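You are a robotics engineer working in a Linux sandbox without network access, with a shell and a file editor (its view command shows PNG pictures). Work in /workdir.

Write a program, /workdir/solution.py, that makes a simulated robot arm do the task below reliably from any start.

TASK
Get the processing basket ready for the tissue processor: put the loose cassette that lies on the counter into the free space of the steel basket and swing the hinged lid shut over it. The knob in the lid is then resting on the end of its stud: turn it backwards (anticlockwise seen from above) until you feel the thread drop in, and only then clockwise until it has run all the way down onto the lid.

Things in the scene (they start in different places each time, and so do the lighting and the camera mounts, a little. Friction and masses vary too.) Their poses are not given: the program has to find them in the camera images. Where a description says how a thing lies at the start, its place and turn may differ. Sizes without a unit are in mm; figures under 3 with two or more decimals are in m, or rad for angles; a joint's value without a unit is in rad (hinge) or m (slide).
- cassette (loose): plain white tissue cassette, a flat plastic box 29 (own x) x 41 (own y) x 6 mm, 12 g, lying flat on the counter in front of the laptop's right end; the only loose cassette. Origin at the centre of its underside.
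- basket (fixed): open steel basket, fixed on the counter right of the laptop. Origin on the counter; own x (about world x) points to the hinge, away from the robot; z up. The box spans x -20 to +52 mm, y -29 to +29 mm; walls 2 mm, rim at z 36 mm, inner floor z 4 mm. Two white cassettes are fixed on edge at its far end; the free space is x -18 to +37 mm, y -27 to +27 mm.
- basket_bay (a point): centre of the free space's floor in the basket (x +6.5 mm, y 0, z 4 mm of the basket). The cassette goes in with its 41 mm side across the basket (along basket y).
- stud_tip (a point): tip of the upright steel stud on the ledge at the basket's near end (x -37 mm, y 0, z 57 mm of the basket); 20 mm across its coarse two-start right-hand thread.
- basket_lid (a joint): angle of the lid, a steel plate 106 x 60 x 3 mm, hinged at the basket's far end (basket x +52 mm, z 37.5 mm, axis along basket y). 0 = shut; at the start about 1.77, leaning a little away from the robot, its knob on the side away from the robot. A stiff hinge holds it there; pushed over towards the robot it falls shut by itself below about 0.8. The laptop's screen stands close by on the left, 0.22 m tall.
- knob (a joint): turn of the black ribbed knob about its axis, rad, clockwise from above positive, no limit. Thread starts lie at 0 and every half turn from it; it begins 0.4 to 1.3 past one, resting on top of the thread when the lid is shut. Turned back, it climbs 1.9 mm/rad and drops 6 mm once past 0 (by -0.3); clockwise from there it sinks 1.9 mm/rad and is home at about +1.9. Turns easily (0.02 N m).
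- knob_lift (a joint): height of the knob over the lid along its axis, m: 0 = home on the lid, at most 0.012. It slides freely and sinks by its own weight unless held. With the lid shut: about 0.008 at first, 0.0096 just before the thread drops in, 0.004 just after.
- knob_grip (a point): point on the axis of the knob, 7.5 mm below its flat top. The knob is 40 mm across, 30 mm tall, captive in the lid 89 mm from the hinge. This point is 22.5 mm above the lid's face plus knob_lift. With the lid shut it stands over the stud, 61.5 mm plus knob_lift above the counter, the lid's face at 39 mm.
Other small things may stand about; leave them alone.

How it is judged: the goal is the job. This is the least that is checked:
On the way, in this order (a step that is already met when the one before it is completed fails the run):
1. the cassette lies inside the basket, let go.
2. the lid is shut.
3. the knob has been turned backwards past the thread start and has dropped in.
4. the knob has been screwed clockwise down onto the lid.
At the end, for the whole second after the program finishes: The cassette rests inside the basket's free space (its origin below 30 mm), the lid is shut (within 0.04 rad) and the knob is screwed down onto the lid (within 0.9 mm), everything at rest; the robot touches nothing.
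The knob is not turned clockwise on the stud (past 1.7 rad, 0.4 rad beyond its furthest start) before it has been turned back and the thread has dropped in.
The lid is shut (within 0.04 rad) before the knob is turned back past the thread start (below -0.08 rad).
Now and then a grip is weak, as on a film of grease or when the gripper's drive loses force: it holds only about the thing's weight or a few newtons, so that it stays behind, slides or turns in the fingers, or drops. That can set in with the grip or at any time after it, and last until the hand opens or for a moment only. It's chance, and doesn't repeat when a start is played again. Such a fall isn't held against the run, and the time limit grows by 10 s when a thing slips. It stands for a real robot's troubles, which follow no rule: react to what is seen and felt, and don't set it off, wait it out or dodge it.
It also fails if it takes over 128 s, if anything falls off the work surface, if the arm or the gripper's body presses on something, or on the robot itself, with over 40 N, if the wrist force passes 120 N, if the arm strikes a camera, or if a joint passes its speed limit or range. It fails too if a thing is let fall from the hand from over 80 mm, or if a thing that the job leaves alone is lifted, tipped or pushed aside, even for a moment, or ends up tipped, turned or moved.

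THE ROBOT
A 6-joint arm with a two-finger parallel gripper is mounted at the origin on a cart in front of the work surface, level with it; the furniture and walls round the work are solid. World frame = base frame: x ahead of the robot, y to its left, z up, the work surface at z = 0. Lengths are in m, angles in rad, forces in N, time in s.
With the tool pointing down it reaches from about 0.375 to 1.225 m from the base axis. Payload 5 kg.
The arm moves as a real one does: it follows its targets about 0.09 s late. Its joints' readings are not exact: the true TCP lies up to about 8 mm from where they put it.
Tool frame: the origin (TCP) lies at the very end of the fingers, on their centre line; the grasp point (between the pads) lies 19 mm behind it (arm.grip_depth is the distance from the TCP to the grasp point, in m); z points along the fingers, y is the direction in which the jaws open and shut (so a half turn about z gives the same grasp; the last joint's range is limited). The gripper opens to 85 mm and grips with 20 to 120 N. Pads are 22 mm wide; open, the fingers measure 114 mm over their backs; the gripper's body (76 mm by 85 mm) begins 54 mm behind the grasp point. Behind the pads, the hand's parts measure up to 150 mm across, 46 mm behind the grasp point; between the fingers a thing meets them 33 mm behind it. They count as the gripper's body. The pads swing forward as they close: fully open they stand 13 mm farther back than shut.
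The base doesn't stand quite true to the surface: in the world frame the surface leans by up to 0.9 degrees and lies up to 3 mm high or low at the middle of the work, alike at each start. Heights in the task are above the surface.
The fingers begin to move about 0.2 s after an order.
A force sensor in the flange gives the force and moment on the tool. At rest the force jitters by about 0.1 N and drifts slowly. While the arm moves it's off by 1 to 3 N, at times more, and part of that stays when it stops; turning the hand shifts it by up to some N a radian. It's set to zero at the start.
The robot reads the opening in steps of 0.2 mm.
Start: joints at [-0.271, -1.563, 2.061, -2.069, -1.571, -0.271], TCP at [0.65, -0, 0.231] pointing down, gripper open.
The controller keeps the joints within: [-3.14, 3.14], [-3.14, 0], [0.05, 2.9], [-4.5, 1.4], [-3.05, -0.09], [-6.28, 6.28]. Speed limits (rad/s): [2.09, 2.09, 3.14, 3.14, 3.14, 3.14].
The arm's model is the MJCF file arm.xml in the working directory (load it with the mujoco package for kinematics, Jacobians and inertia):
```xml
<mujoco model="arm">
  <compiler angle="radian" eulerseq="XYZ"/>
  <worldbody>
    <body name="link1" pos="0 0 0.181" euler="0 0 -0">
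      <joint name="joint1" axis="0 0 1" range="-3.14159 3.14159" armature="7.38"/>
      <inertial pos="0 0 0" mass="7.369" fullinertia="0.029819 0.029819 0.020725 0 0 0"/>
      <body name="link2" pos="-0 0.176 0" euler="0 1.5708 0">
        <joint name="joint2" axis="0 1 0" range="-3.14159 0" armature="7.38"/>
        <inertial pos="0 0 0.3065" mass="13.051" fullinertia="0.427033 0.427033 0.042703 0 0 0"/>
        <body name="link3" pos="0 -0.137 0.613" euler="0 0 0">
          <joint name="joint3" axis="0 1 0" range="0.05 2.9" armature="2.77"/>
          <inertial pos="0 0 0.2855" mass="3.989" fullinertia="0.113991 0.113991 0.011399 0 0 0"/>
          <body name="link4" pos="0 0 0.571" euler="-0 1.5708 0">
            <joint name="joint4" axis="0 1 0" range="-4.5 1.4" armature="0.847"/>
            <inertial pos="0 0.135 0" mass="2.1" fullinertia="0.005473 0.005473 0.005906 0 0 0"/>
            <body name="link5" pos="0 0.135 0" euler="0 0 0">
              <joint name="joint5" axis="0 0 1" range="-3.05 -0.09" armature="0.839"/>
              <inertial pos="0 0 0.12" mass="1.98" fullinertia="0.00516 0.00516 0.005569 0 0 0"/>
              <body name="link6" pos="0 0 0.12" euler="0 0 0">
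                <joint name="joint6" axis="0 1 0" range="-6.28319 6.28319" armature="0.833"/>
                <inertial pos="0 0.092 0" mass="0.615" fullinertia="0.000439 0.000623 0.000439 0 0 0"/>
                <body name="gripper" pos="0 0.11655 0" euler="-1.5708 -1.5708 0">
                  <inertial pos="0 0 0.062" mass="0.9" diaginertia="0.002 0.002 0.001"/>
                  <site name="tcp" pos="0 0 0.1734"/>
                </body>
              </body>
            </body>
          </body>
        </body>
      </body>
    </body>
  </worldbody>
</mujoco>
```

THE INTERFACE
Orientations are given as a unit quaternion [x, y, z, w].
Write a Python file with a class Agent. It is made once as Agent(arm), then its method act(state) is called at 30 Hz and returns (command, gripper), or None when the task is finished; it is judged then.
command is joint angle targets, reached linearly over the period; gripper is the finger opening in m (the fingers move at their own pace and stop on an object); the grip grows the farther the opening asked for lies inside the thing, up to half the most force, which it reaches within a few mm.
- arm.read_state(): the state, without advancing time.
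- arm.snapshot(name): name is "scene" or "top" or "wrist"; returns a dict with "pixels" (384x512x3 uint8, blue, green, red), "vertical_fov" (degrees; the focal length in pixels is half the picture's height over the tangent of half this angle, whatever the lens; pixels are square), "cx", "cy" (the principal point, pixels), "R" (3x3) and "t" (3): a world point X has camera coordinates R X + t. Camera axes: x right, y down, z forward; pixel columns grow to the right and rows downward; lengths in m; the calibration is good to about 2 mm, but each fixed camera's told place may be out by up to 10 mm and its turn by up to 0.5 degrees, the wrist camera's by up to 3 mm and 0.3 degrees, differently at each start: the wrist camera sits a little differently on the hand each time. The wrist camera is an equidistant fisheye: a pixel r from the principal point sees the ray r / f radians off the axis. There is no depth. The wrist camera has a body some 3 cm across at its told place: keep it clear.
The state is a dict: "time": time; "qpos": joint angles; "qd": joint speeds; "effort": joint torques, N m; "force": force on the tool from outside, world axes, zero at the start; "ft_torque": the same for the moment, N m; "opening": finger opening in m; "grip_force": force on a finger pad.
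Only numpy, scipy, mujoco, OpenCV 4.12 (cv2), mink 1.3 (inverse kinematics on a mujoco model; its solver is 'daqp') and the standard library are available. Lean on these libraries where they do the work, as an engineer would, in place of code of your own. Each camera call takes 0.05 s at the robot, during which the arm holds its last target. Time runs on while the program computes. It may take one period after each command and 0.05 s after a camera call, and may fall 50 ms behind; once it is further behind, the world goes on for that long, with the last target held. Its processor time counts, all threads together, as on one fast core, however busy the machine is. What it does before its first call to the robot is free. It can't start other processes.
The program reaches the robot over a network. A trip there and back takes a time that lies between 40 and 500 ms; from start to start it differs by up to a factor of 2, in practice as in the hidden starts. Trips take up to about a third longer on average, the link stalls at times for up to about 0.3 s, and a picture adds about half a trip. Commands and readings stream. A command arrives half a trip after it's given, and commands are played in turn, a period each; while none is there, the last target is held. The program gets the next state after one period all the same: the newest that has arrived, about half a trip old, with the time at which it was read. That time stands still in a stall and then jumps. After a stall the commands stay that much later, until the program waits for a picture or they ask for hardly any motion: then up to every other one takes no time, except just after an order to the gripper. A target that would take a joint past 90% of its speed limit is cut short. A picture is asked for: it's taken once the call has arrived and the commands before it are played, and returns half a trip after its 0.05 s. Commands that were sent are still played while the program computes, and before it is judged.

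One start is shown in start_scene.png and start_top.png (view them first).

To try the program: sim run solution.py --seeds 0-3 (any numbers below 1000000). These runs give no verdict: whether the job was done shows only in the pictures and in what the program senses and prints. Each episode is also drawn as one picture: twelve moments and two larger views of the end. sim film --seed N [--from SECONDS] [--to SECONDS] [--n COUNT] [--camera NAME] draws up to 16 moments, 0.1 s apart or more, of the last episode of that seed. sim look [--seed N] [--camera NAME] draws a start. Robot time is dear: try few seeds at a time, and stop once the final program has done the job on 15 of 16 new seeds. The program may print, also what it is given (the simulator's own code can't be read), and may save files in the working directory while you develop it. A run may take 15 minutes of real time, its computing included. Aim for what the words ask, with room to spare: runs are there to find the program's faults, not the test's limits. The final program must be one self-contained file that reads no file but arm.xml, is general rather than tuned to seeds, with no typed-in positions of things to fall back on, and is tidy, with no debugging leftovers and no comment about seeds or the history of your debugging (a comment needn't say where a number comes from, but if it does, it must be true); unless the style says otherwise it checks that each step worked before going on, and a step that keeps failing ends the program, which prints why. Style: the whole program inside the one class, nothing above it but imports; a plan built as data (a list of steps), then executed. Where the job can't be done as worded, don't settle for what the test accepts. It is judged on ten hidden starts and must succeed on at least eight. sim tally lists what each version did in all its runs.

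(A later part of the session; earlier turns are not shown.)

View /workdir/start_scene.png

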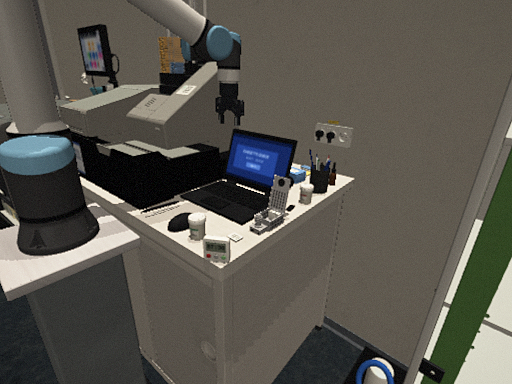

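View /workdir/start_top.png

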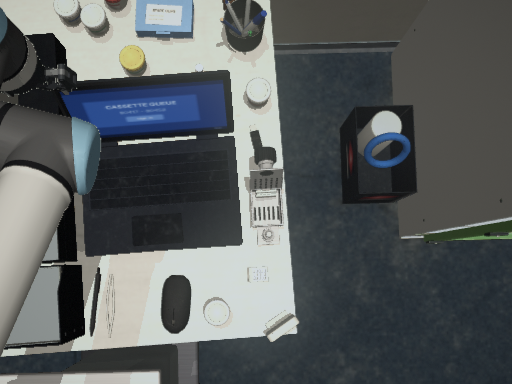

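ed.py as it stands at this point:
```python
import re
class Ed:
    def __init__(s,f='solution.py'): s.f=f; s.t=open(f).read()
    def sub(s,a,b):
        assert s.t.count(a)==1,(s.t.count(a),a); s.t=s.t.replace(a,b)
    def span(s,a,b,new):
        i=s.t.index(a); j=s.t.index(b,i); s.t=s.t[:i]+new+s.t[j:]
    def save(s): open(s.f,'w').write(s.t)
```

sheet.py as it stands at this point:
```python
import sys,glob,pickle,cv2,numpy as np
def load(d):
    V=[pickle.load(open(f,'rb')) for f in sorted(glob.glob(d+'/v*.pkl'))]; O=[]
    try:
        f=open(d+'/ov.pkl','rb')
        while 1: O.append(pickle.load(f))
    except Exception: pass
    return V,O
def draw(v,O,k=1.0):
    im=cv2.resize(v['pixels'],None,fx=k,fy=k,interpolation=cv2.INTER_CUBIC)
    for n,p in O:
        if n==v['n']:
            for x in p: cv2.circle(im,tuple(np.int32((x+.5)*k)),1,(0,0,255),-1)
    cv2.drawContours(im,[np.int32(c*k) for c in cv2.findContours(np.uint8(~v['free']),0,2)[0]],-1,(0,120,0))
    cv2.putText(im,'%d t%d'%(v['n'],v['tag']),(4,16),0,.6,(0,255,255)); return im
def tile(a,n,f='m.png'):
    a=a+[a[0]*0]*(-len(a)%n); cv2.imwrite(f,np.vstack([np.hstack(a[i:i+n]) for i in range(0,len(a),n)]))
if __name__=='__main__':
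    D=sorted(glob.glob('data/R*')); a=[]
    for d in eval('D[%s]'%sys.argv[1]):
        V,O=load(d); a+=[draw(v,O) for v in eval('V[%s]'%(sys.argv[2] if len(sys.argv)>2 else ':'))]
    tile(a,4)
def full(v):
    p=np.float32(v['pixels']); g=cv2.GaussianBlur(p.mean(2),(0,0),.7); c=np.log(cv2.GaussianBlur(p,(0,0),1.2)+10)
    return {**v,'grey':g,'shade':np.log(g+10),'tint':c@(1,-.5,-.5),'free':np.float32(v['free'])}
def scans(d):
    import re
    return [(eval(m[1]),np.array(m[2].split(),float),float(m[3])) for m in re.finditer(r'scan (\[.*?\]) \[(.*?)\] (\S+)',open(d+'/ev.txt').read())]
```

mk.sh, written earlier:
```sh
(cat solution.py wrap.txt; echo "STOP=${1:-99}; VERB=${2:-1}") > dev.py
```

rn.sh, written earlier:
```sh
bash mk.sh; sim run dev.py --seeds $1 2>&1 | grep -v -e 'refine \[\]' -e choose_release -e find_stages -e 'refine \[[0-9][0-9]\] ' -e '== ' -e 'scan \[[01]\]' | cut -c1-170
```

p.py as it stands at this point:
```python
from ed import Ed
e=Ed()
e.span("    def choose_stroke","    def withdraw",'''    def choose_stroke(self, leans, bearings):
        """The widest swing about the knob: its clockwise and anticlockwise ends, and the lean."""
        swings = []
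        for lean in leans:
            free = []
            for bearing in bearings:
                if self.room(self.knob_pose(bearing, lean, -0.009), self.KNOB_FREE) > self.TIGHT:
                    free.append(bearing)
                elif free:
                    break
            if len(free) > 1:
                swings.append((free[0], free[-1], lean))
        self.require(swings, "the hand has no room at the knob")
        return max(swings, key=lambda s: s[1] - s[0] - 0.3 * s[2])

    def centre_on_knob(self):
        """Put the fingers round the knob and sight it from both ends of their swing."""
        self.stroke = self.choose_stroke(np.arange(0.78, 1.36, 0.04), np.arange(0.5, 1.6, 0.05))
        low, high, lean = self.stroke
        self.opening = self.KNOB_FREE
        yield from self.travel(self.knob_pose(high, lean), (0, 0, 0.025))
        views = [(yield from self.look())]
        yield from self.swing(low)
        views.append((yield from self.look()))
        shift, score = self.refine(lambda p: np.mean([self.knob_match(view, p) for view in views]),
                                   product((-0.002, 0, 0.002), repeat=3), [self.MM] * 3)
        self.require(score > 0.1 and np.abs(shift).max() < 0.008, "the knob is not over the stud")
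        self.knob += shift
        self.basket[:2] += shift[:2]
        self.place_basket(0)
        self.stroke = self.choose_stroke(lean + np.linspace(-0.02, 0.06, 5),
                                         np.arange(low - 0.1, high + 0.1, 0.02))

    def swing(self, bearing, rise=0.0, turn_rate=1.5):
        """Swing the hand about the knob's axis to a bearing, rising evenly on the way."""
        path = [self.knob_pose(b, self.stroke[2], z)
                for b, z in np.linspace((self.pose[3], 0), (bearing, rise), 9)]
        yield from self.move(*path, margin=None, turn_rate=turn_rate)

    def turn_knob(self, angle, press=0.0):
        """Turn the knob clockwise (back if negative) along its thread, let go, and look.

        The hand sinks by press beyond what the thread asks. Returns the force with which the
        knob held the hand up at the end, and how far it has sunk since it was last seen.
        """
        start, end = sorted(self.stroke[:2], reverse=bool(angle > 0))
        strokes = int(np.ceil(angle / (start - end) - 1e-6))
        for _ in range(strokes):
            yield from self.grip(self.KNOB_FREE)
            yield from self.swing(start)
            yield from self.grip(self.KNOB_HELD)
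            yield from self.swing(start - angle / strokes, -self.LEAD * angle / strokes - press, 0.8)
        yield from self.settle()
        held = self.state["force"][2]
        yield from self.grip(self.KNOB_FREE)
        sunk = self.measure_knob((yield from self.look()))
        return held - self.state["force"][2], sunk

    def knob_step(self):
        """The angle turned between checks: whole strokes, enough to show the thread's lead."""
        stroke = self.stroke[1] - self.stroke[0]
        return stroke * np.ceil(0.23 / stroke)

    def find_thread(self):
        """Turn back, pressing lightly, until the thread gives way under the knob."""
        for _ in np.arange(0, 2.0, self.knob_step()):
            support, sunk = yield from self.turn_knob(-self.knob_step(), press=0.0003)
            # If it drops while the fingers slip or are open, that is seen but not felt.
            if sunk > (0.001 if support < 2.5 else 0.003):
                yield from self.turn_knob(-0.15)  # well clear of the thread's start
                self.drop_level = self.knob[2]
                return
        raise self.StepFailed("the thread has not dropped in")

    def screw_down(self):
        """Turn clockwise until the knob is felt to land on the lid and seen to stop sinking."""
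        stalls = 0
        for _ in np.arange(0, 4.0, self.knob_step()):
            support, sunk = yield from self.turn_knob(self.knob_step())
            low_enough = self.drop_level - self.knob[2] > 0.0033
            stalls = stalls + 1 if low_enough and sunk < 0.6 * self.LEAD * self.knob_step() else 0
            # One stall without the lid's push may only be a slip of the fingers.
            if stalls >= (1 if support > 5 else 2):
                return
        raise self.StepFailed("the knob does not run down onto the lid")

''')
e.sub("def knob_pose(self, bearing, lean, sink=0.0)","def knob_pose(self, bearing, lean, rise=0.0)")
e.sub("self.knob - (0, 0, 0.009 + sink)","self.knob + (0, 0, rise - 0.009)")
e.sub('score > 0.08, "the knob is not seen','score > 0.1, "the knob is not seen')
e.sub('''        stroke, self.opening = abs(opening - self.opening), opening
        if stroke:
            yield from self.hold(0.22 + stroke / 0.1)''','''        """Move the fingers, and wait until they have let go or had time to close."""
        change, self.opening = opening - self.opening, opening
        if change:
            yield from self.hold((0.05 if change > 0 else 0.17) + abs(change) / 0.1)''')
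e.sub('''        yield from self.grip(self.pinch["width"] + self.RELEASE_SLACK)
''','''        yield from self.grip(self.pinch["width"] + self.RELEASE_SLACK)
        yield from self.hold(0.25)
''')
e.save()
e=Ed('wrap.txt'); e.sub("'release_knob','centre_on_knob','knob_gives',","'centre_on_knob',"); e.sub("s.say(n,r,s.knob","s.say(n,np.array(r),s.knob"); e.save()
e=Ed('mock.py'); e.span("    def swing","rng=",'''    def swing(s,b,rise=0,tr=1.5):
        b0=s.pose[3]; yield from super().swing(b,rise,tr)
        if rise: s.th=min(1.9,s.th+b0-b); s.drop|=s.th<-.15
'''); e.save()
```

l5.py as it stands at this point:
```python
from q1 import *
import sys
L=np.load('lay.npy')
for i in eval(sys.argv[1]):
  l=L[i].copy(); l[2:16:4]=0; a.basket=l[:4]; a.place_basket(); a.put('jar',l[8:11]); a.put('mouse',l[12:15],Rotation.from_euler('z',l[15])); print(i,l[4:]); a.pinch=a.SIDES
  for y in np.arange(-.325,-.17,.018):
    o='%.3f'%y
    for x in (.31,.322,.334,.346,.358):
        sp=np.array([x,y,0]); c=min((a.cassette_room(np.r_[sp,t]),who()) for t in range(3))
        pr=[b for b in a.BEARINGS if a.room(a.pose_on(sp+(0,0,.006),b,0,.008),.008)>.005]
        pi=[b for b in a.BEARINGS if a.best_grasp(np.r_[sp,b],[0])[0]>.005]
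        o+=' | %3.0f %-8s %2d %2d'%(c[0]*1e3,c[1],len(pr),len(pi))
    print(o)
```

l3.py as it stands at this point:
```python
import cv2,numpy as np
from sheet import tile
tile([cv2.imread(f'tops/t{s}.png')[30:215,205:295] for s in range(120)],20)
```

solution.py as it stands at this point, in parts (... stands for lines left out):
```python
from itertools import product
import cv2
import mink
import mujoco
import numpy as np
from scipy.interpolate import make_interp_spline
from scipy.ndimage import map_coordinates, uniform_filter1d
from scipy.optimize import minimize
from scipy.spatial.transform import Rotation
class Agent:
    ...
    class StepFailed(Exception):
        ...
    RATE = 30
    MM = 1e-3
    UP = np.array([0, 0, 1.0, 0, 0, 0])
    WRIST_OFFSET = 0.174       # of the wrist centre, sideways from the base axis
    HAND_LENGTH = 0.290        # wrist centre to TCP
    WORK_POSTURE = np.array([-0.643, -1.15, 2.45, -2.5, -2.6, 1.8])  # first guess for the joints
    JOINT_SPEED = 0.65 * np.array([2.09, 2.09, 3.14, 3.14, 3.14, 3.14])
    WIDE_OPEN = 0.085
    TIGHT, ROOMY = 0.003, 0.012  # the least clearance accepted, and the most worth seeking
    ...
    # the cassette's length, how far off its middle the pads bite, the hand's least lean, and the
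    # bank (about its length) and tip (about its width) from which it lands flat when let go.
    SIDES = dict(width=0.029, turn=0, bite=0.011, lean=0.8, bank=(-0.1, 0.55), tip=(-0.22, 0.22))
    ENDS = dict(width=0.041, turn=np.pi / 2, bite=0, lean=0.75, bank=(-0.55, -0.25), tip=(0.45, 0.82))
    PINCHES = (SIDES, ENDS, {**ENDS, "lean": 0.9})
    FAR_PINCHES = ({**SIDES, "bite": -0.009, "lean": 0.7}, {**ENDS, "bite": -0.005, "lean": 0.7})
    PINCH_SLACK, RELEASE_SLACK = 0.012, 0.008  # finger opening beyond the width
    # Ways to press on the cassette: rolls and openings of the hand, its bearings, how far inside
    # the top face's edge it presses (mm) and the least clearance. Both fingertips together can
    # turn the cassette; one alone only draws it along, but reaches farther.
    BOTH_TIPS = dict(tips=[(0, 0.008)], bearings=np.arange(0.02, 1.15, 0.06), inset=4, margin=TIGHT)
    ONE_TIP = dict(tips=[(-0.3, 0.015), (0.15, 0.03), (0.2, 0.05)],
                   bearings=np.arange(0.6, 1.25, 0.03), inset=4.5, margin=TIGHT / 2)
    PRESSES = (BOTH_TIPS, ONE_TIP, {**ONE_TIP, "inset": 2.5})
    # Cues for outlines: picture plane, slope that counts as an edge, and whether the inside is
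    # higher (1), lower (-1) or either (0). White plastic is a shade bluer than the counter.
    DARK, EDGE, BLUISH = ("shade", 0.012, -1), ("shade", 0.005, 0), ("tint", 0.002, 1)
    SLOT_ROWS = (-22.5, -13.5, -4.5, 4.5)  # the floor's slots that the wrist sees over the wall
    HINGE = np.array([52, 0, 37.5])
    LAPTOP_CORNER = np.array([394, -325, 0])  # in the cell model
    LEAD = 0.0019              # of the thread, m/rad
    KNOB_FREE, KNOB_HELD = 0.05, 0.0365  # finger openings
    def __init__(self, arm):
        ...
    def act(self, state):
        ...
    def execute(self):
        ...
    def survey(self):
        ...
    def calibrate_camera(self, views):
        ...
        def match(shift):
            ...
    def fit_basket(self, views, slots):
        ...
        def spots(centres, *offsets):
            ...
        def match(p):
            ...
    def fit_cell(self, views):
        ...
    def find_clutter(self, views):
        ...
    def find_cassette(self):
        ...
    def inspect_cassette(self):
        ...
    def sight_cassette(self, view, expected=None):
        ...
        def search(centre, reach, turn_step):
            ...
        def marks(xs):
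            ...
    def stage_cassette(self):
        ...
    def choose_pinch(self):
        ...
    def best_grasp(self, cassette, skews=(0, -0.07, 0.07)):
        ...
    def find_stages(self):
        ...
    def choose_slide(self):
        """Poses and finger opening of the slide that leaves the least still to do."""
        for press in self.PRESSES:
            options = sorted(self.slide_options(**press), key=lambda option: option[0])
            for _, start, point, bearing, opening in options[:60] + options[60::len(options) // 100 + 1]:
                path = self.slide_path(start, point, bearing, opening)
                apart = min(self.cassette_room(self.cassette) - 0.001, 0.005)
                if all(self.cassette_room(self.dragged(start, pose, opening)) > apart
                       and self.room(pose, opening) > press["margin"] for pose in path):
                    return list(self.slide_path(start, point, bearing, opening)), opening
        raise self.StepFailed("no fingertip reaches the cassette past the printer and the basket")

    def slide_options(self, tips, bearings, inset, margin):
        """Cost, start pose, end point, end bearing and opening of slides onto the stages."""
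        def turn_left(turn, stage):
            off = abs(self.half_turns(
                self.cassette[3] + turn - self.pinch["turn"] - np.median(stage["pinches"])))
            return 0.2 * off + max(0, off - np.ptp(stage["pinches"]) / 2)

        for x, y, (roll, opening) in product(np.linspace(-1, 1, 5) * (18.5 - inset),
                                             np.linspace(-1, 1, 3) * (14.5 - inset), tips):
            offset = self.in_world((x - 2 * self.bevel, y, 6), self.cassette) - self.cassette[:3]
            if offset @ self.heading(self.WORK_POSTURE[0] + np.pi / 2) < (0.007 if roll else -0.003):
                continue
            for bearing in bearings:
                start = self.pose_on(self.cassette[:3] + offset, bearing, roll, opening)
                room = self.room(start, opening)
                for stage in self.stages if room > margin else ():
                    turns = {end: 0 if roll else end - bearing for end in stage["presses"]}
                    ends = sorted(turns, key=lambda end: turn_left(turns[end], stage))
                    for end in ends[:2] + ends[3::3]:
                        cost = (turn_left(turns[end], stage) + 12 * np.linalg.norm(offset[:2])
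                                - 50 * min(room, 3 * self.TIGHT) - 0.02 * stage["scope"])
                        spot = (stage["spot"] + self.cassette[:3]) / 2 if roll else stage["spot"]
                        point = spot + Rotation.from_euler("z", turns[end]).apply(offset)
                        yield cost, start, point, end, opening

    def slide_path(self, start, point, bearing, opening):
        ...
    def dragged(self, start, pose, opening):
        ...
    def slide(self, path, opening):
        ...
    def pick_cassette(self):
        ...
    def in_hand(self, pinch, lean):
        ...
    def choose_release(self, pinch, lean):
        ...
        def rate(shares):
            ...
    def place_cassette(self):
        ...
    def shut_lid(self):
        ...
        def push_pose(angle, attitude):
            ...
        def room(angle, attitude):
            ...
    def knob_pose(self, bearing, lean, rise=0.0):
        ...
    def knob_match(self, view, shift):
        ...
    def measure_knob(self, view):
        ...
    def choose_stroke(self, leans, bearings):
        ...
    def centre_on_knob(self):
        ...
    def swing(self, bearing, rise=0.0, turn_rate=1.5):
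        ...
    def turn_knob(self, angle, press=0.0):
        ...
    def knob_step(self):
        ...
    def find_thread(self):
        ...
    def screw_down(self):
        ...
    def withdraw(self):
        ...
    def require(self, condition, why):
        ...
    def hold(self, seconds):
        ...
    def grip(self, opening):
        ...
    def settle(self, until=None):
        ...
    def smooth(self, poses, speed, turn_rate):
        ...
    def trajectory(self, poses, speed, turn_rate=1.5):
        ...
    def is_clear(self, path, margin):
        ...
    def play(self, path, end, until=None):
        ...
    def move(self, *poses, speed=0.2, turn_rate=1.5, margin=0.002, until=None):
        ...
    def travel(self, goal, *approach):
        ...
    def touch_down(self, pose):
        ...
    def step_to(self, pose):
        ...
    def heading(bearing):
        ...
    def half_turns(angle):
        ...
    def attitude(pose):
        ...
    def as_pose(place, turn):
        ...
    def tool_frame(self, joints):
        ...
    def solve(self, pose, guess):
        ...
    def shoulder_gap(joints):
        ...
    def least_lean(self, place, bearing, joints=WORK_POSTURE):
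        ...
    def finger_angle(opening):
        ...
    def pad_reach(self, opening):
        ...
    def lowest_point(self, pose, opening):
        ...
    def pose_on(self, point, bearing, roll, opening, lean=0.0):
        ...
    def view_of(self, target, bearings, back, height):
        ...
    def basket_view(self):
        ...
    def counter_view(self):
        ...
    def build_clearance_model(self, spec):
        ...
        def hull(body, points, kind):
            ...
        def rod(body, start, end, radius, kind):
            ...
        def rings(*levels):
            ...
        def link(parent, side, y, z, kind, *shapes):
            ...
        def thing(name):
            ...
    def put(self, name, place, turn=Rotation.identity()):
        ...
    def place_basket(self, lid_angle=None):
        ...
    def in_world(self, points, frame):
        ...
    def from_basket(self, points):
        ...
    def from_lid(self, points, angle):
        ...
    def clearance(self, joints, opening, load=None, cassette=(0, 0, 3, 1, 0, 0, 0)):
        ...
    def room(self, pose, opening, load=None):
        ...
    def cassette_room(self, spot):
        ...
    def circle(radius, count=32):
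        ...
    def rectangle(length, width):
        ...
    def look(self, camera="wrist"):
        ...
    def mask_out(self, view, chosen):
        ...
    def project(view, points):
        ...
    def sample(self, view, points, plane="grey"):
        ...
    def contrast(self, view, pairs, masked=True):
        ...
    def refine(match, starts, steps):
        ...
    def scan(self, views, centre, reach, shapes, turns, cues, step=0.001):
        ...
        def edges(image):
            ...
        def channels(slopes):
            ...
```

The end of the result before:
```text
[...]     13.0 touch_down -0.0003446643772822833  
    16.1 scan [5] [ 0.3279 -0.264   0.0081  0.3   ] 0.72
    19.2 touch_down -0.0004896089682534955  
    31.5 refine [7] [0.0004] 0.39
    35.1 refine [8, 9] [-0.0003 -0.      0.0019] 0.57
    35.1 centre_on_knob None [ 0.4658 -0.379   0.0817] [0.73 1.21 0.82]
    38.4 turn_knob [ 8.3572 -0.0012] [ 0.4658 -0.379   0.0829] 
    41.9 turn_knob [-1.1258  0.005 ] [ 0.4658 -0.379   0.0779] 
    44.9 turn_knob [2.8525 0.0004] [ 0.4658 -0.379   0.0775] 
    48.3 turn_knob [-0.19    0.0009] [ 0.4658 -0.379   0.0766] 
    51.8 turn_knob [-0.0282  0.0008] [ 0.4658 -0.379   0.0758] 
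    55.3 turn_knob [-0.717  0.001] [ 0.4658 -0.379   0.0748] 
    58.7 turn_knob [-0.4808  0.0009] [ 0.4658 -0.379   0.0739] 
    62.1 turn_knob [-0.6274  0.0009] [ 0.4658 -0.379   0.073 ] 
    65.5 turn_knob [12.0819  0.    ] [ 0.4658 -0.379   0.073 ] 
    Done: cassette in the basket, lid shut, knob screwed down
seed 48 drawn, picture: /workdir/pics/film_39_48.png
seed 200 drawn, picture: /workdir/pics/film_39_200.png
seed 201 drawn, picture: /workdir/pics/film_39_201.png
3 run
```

```bash
cd /workdir && cat > wk.py <<'E'
import numpy as np,glob,sys
for d in sorted(glob.glob('data/R*'))[int(sys.argv[1]):]:
    L=np.loadtxt(d+'/log.txt'); c=L[:,26]; e=np.r_[0,np.flatnonzero(np.diff(c))+1,len(c)]; o=[]
    for i,j in zip(e,e[1:]):
        if np.isclose(c[i],[.025,.037,.0365],atol=1e-5).any():
            g=L[i:j+14,27]; k=np.flatnonzero(np.abs(L[i:j+14,19]-c[i])<.002); k=k[k>12]; g=g[k[2:-1]]
            if len(g): o.append('%d/%d'%(g.min(),g.max()))
    print(d[-4:],*o)
E
python wk.py -8; cat > p.py <<'E'
from ed import Ed
e=Ed()
e.span("            # If it drops while the fingers","        raise self.StepFailed(\"the thread has",'''            # A slip of the fingers feels the same, so the camera has to confirm the drop.
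            if support < 2.5 or sunk > 0.003:
                _, further = yield from self.turn_knob(-0.15)  # well clear of the thread's start
                if sunk + further > 0.003:
                    self.drop_level = self.knob[2]
                    return
''')
e.span("    # Ways to press on","    # Cues for",'''    # Ways to slide the cassette: rolls and openings of the hand, its bearings, how far inside the
    # top face's edge it presses (mm), the least clearance, and, for a slide that goes only half
    # way, its detour along x. Both fingertips together can turn the cassette; one alone only
    # draws it along, but reaches farther.
    BOTH_TIPS = dict(tips=[(0, 0.008)], bearings=np.arange(0.02, 1.15, 0.06),
                     inset=4, margin=TIGHT, detour=None)
    ONE_TIP = dict(tips=[(-0.3, 0.015), (0.15, 0.03), (0.2, 0.05)],
                   bearings=np.arange(0.6, 1.25, 0.03), inset=4.5, margin=TIGHT / 2, detour=0)
    SLIDES = (BOTH_TIPS, ONE_TIP, {**ONE_TIP, "detour": 0.015}, {**ONE_TIP, "inset": 2.5})
''')
e.sub("for press in self.PRESSES:","for way in self.SLIDES:"); e.sub("(**press)","(**way)"); e.sub('press["margin"]','way["margin"]')
e.sub("inset, margin):","inset, margin, detour):")
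e.sub('''                    turns = {end: 0 if roll''','''                    spot = stage["spot"]
                    if detour is not None:
                        spot = (spot + self.cassette[:3]) / 2 + (detour, 0, 0)
                    turns = {end: 0 if roll''')
e.sub('''                        spot = (stage["spot"] + self.cassette[:3]) / 2 if roll else stage["spot"]
''','')
e.save()
E
python p.py; python mock.py "[94,10,79]" | cut -c1-300; sed -i 's/a.BEARINGS/a.BOTH_TIPS["bearings"]/g; s/a.pinch=a.SIDES/a.pinch=a.FAR_PINCHES[0]; print([a.choose_release(p,p["lean"]) for p in a.FAR_PINCHES])/; s/\[0\])\[0\]>.005/[0])[0]>.0035/; s/-.325,-.17,.018/-.34,-.26,.01/; s/(.31,.322,.334,.346,.358)/(.33,.338,.346,.352,.358)/' l5.py; python l5.py 10,105
```

```text
4edc 45/46 0/0 28/30 28/30 28/28 28/29 28/29 28/28 28/29 28/28 28/29 28/28 28/29 28/29 28/29
994a 38/39
5d3f 38/39 27/28 27/28 27/29 27/28 27/28 27/29 27/28 27/28 27/28 27/28 27/28 27/28 27/28 27/27 27/28 27/27 27/27 27/28 27/27 27/27 27/28 27/27 27/27 27/28 27/27 27/27 27/28 27/27 27/27 26/28 27/27
aa17 44/44 0/0 28/28 28/30 28/28 28/29 27/28 25/26 27/28 28/29 27/28 27/28 27/28 28/28 27/28 28/28 27/28 28/29 27/28
1bae 38/39 28/30 28/29 28/28 28/29 28/28 28/28 28/29 28/29 28/29
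c823 38/39 27/28 28/28 27/28 27/28 27/28 27/28 27/28 27/28 27/28 27/28 27/28 27/28 27/28 27/28 27/28 27/28 27/28 27/28 27/28 25/28 27/28 27/28 27/28
11d6 46/46 0/0 28/29 28/29 28/28 27/28 28/28 28/28 28/28 27/28 28/29
cfe7 45/45 0/0 28/29 28/28 28/28 28/29 28/29 28/29 28/29 28/29 28/29
Done: cassette in the basket, lid shut, knob screwed down
94 tot 77 T [ 5  2 11  4  5  5  3 12 24  1] cl [ 25  25   4   5   4 -13   5  -2  -2   5] cpu 6  [(34, 14, 54, -0.3), (18, 11, 50, 0.0)] 0.029 [ 0.451 -0.12 ] [ 0.334 -0.316  0.2  ] [ 0.293 -0.258] [0.7  1.16 0.94]
Trying again to slide the cassette within reach: no pinch has room both on the counter and over the basket
Trying again to slide the cassette within reach: no pinch has room both on the counter and over the basket
Giving up: could not slide the cassette within reach: no pinch has room both on the counter and over the basket
10 tot 20 T [5 7 0 0 0 0 0 0 0 0] cl [25 22 25 25 25 25 25 25 25 25] cpu 9  [] 0.029 [ 0.502 -0.09 ] [ 0.316 -0.317  2.2  ] [ 0.371 -0.383] None
Trying again to slide the cassette within reach: no fingertip reaches the cassette past the printer and the basket
Trying again to slide the cassette within reach: no fingertip reaches the cassette past the printer and the basket
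Giving up: could not slide the cassette within reach: no fingertip reaches the cassette past the printer and the basket
79 tot 22 T [5 7 0 0 0 0 0 0 0 0] cl [25 25 25 25 25 25 25 25 25 25] cpu 12  [] 0.029 [ 0.5  -0.06] [ 0.331 -0.364  0.4  ] [ 0.266 -0.226] None
10 [ 0.316 -0.317  0.     2.2    0.371 -0.383  0.     0.     0.296 -0.221  0.    -0.2    0.759  0.375]
[(np.float64(53.20846918055389), array([ 0.51 , -0.394,  0.063,  1.542,  0.889, -0.078]), np.float64(0.003900045119152533)), (np.float64(59.02523576222567), array([ 0.497, -0.376,  0.059,  0.739,  0.7  , -0.959]), np.float64(0.003900422116490068))]
-0.340 |   8 (28, 30)  4  0 |   4 (28, 30)  3  0 |   2 (28, 30)  1  0 |  -2 (28, 30)  0  0 |  -6 (28, 30)  0  0
-0.330 |  17 (28, 30)  5  0 |  13 (28, 30)  5  0 |  10 (28, 30)  6  0 |   6 (28, 30)  6  0 |   3 (28, 30)  7  0
-0.320 |  25           4  0 |  23 (28, 30)  6  2 |  18 (28, 30)  6  3 |  15 (28, 30)  7  0 |  12 (15, 30)  7  0
-0.310 |  25           5  0 |  25           5  0 |  24 (15, 30)  6  2 |  18 (15, 30)  6  3 |  12 (15, 30)  7  0
-0.300 |  21 (29, 30)  6  0 |  22 (29, 30)  6  0 |  23 (15, 30)  7  0 |  17 (15, 30)  7  0 |  11 (15, 30)  7  0
-0.290 |  11 (29, 30)  4  0 |  13 (29, 30)  7  0 |  16 (29, 30)  8  0 |  17 (15, 30)  8  0 |  11 (15, 30)  9  0
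-0.280 |   1 (29, 30)  0  0 |   4 (29, 30)  1  0 |   8 (29, 30)  7  0 |  10 (29, 30)  9  0 |  10 (15, 30) 10  0
-0.270 |  -6 (29, 30)  0  0 |  -5 (29, 30)  0  0 |  -1 (29, 30)  0  0 |   2 (29, 30)  1  0 |   4 (29, 30)  6  0
-0.260 |  -6 (29, 30)  0  0 |  -6 (29, 30)  0  0 |  -6 (29, 30)  0  0 |  -6 (29, 30)  0  0 |  -4 (29, 30)  0  0
105 [ 0.368 -0.378  0.     1.1    0.298 -0.297  0.     0.     0.287 -0.218  0.     0.     0.823  0.353]
[(np.float64(60.169536315920524), array([ 0.481, -0.385,  0.065,  1.494,  0.923,  0.097]), np.float64(0.0038999965673573375)), (np.float64(59.02509806133651), array([ 0.474, -0.368,  0.059,  0.798,  0.699, -0.958]), np.float64(0.0039000583190989258))]
-0.340 |   4 (28, 30)  1  0 |   8 (28, 30)  4  0 |  13 (28, 30)  5  0 |  17 (28, 30)  5  0 |  14 (15, 30)  6  2
-0.330 |  -5 (28, 30)  0  0 |  -0 (28, 30)  3  0 |   6 (28, 30)  6  0 |  11 (28, 30)  6  0 |  13 (15, 30)  7  0
-0.320 |  -6 (28, 30)  0  0 |  -6 (28, 30)  0  0 |   1 (28, 30)  6  0 |   7 (28, 30)  7  0 |  12 (15, 30)  7  0
-0.310 |  -6 (28, 30)  0  0 |  -6 (28, 30)  0  0 |  -1 (28, 30)  4  0 |   5 (28, 30)  6  0 |  11 (28, 30)  7  0
-0.300 |  -6 (28, 30)  0  0 |  -6 (28, 30)  0  0 |   1 (28, 30)  0  0 |   6 (28, 30)  7  0 |  11 (15, 30)  7  0
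-0.290 |  -6 (28, 30)  0  0 |  -6 (28, 30)  0  0 |  -2 (28, 30)  2  0 |   4 (28, 30)  8  0 |  10 (28, 30)  9  0
-0.280 |  -6 (28, 30)  0  0 |  -6 (28, 30)  0  0 |  -1 (28, 30)  7  0 |   5 (28, 30)  9  2 |  10 (15, 30) 10  2
-0.270 |  -6 (28, 30)  0  0 |  -4 (28, 30)  6  0 |   3 (28, 30)  9  0 |   8 (28, 30) 10  0 |  10 (15, 30) 10  0
-0.260 |  -6 (29, 30)  0  0 |  -1 (29, 30)  0  0 |   2 (29, 30)  5  0 |   4 (29, 30) 11  0 |   8 (29, 30) 12  0
```

```bash
cd /workdir && python - <<'E'
import cv2,numpy as np
from sheet import tile
a=[]
for s in range(120):
    r=cv2.imread(f'tops/t{s}.png')[205:330,150:295].copy(); cv2.putText(r,str(s),(2,12),0,.45,(0,200,255)); a.append(r)
tile(a,13)
E
```

View /workdir/m.png

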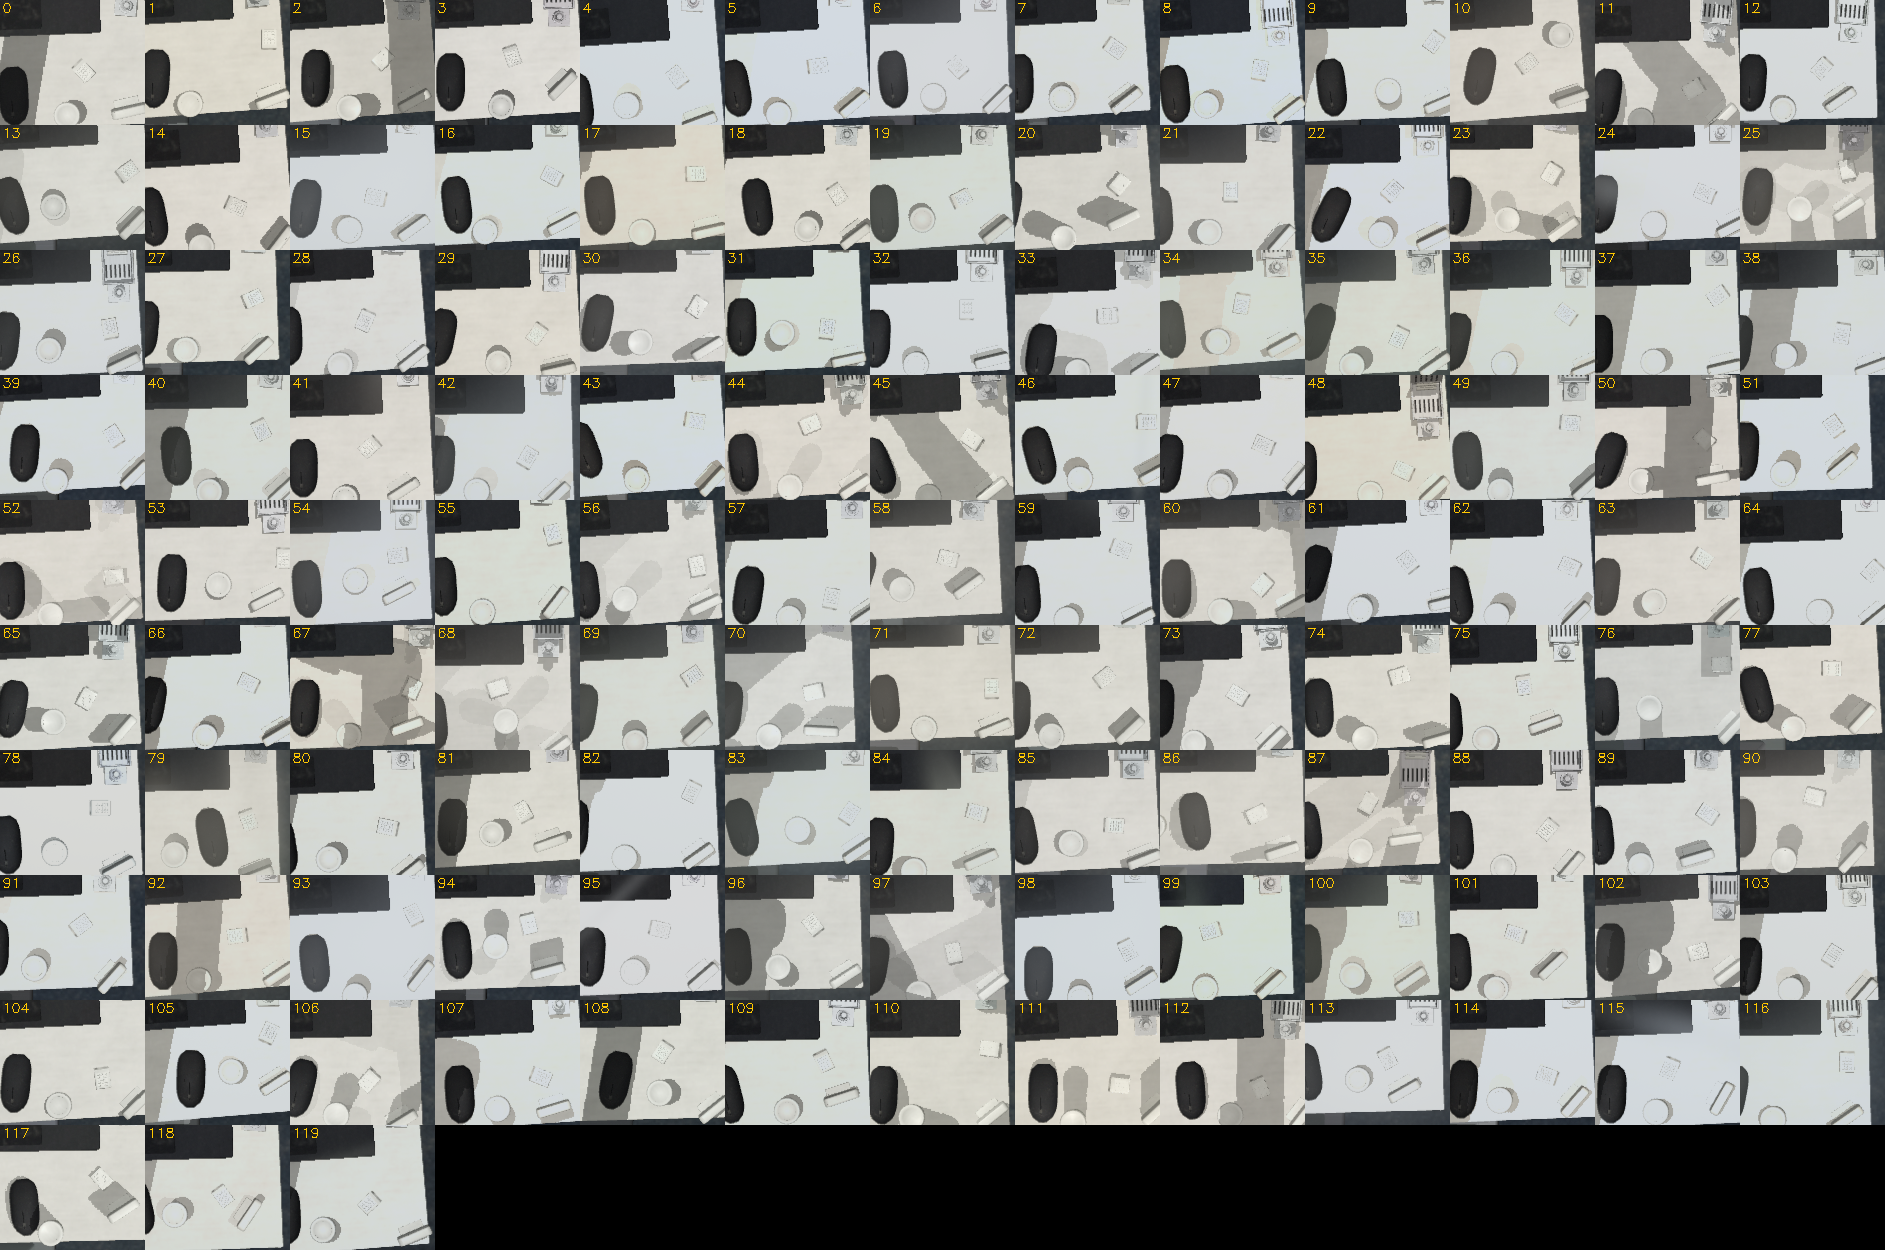

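```bash
cd /workdir && sed -i 's/^bash mk.sh;/bash mk.sh $2;/' rn.sh && bash rn.sh 86,50,57 5; cat > e7.txt <<'E'

_W=Agent
class Agent(_W):
    k=0
    def act(s,st):
        r=super().act(st)
        if r is not None and s.tag==4:
            s.k+=1
            if 8<s.k<14: return r[0],r[1]+.012
        return r
E
cat dev.py e7.txt > e7.py; sim run e7.py --seeds 118 | grep -v -e refine -e choose_rel | cut -c1-170
```

```text
seed 86: ran (54.98 s, 5.43 s of it while the program computed)
  peaks (forces smoothed over 0.04 s; joint_speed as a share of its limit): {'wrist_N': 15.92, 'joint_speed': 0.64}
  printed:
    data/R9223917641_31a9
    5.1 refine [1, 2] [ 0.0009 -0.0001  0.0029] 0.28
    5.1 refine [1] [ 0.4773 -0.3832  0.0032 -0.032   1.7524] 0.52
    5.1 refine [1, 2] [ 0.3926 -0.3291] 0.58
    5.1 scan [0, 2] [ 0.2886 -0.2261  0.0602  0.    ] 0.41
    5.9 scan [3] [ 0.3066 -0.3361  0.0092  2.    ] 0.78
    7.4 scan [4] [ 0.3063 -0.3346  0.0092  2.05  ] 0.86
    7.4 choose_slide (array([ 0.3069, -0.3436,  0.0196,  0.74  ,  1.2024,  0.    ]), array([ 0.3237, -0.3204,  0.0192,  0.5   ,  1.1093,  0.    ]), 0.008)
    12.3 touch_down -0.0007927295682884326  
    14.7 scan [5] [ 0.3256 -0.3121  0.0084  1.8   ] 0.82
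    14.7 choose_slide (array([ 0.3211, -0.3162,  0.0176,  0.74  ,  0.9611,  0.    ]), array([ 0.3222, -0.3135,  0.0182,  0.5   ,  1.0688,  0.    ]), 0.008)
    17.6 touch_down -0.0003444622224317677  
    19.7 scan [6] [ 0.3276 -0.3111  0.0081  1.55  ] 0.85
    19.7 choose_slide (array([ 0.323 , -0.3153,  0.0172,  0.74  ,  0.9492,  0.    ]), array([ 0.3226, -0.3136,  0.0178,  0.5   ,  1.0671,  0.    ]), 0.008)
    22.5 touch_down -6.063602281403471e-05  
    24.7 scan [7] [ 0.3276 -0.3111  0.008   1.3   ] 0.85
    24.7 choose_slide (array([ 0.323 , -0.3153,  0.0171,  0.74  ,  0.9492,  0.    ]), array([ 0.3231, -0.3138,  0.0178,  0.5   ,  1.0662,  0.    ]), 0.008)
    27.4 touch_down 3.887385733938875e-07  
    29.6 scan [8] [ 0.3286 -0.3111  0.008   1.05  ] 0.84
    29.6 choose_slide (array([ 0.324 , -0.3153,  0.0171,  0.74  ,  0.9457,  0.    ]), array([ 0.3235, -0.3141,  0.0178,  0.5   ,  1.0663,  0.    ]), 0.008)
    32.3 touch_down -7.402976569497594e-05  
    34.5 scan [9] [ 0.3286 -0.3121  0.008   0.85  ] 0.89
    34.5 choose_slide (array([ 0.3239, -0.3159,  0.0172,  0.68  ,  0.9678,  0.    ]), array([ 0.3236, -0.3143,  0.0177,  0.5   ,  1.0673,  0.    ]), 0.008)
    37.2 touch_down 6.546394378866699e-05  
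    39.4 scan [10] [ 0.3286 -0.3121  0.008   0.65  ] 0.88
    Trying again to slide the cassette within reach: the cassette does not come to lie where it can be pinched
    41.6 scan [11] [ 0.3296 -0.3121  0.0092  0.7   ] 0.84
    43.0 scan [12] [ 0.3291 -0.3116  0.0092  0.65  ] 0.89
    47.0 touch_down -0.0012870725382522676  
    Done: cassette in the basket, lid shut, knob screwed down
seed 50: ran (29.36 s, 3.43 s of it while the program computed)
  peaks (forces smoothed over 0.04 s; joint_speed as a share of its limit): {'wrist_N': 25.32, 'joint_speed': 0.64}
  printed:
    data/R9223917664_e511
    5.5 refine [1, 2] [ 0.0003 -0.0024  0.0017] 0.43
    5.5 refine [1] [ 0.4647 -0.3795  0.0039  0.0741  1.7382] 0.56
    5.5 refine [1, 2] [ 0.3925 -0.3291] 0.39
    5.5 scan [0, 2] [ 0.2445 -0.2381  0.0609  0.    ] 0.75
    6.5 scan [3] [ 0.3255 -0.3581  0.0099  0.8   ] 0.76
    8.2 scan [4] [ 0.3252 -0.3575  0.0099  0.85  ] 0.77
    8.2 choose_slide (array([ 0.3227, -0.36  ,  0.0203,  0.8   ,  1.2205,  0.    ]), array([ 0.3306, -0.2507,  0.0185,  0.26  ,  0.8718,  0.    ]), 0.008)
    14.1 touch_down -0.001301547382036014  
    18.2 scan [5] [ 0.3365 -0.2481  0.0086  0.3   ] 0.79
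    21.5 touch_down -0.0010860251870465475  
    Done: cassette in the basket, lid shut, knob screwed down
seed 57: ran (34.52 s, 3.88 s of it while the program computed)
  peaks (forces smoothed over 0.04 s; joint_speed as a share of its limit): {'wrist_N': 2.55, 'joint_speed': 0.54}
  printed:
    data/R9223917700_6b32
    5.4 refine [1, 2] [ 0.0004 -0.0023  0.0007] 0.48
    5.4 refine [1] [ 0.4837 -0.3793  0.0071 -0.0409  1.7523] 0.51
    5.4 refine [1, 2] [ 0.3942 -0.3285] 0.55
    5.4 scan [0, 2] [ 0.2362 -0.2575  0.0641  0.    ] 0.80
    6.3 scan [3] [ 0.2752 -0.3385  0.0131  2.9   ] 0.73
    8.0 scan [4] [ 0.2743 -0.337   0.0131  2.95  ] 0.77
    8.0 choose_slide (array([ 0.2881, -0.3315,  0.0236,  0.68  ,  1.2533,  0.    ]), array([ 0.3582, -0.2282,  0.0185,  0.98  ,  0.4957,  0.    ]), 0.008)
    Trying again to slide the cassette within reach: the fingertips touched nothing
    17.1 scan [5] [ 0.2742 -0.3385  0.0131  2.9   ] 0.73
    18.9 scan [6] [ 0.2753 -0.337   0.0131  2.95  ] 0.78
    18.9 choose_slide (array([ 0.289 , -0.3315,  0.0236,  0.68  ,  1.247 ,  0.    ]), array([ 0.3582, -0.2282,  0.0185,  0.98  ,  0.4957,  0.    ]), 0.008)
    Trying again to slide the cassette within reach: the fingertips touched nothing
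    26.3 scan [7] [ 0.2742 -0.3385  0.0131  2.9   ] 0.73
    28.1 scan [8] [ 0.2743 -0.337   0.0131  2.95  ] 0.77
    28.1 choose_slide (array([ 0.288 , -0.3315,  0.0236,  0.68  ,  1.2534,  0.    ]), array([ 0.3582, -0.2282,  0.0185,  0.98  ,  0.4957,  0.    ]), 0.008)
    Giving up: could not slide the cassette within reach: the fingertips touched nothing
seed 50 drawn, picture: /workdir/pics/film_42_50.png
seed 57 drawn, picture: /workdir/pics/film_42_57.png
seed 86 drawn, picture: /workdir/pics/film_42_86.png
3 run
seed 118: ran (32.96 s, 3.75 s of it while the program computed)
  peaks (forces smoothed over 0.04 s; joint_speed as a share of its limit): {'wrist_N': 10.95, 'joint_speed': 0.6}
  printed:
    data/R9223981152_6aea
    0.0 == survey the counter cpu 0.4
    0.4 scan [0] [ 0.4928 -0.3694  0.004  -0.1   ] 0.94
    4.9 scan [1] [ 0.5008 -0.3664  0.004  -0.08  ] 0.98
    4.9 scan [0, 2] [ 0.2779 -0.2194  0.0603  0.    ] 0.77
    4.9 scan [0] [ 0.2929 -0.1434  0.0183  0.2   ] 0.97
    4.9 == find the cassette cpu 0.8
    5.6 scan [3] [ 0.3149 -0.3104  0.0093  0.7   ] 0.72
    7.0 scan [4] [ 0.3144 -0.3101  0.0093  0.65  ] 0.76
    7.0 == slide the cassette within reach cpu 1.2
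    7.0 find_stages [(array([ 0.3369, -0.2314,  0.0033]), 21), (array([ 0.3269, -0.2634,  0.0033]), 18)]
    7.0 == pick the cassette up cpu 3.0
    12.9 touch_down -0.0013961223568023685  
    14.6 == put the cassette into the basket cpu 3.4
    Trying again to put the cassette into the basket: the cassette does not cover the slots in the basket's floor
    18.5 == find the cassette cpu 3.6
    20.6 scan [6] [ 0.3099 -0.3114  0.0093  0.6   ] 0.73
    22.1 scan [7] [ 0.3095 -0.3113  0.0093  0.6   ] 0.72
    22.1 == slide the cassette within reach cpu 4.0
    22.1 == pick the cassette up cpu 4.0
    25.9 touch_down -0.001384080155875737  
    27.6 == put the cassette into the basket cpu 4.5
    Done: cassette in the basket, lid shut, knob screwed down
seed 118 drawn, picture: /workdir/pics/film_43_118.png
1 run
```

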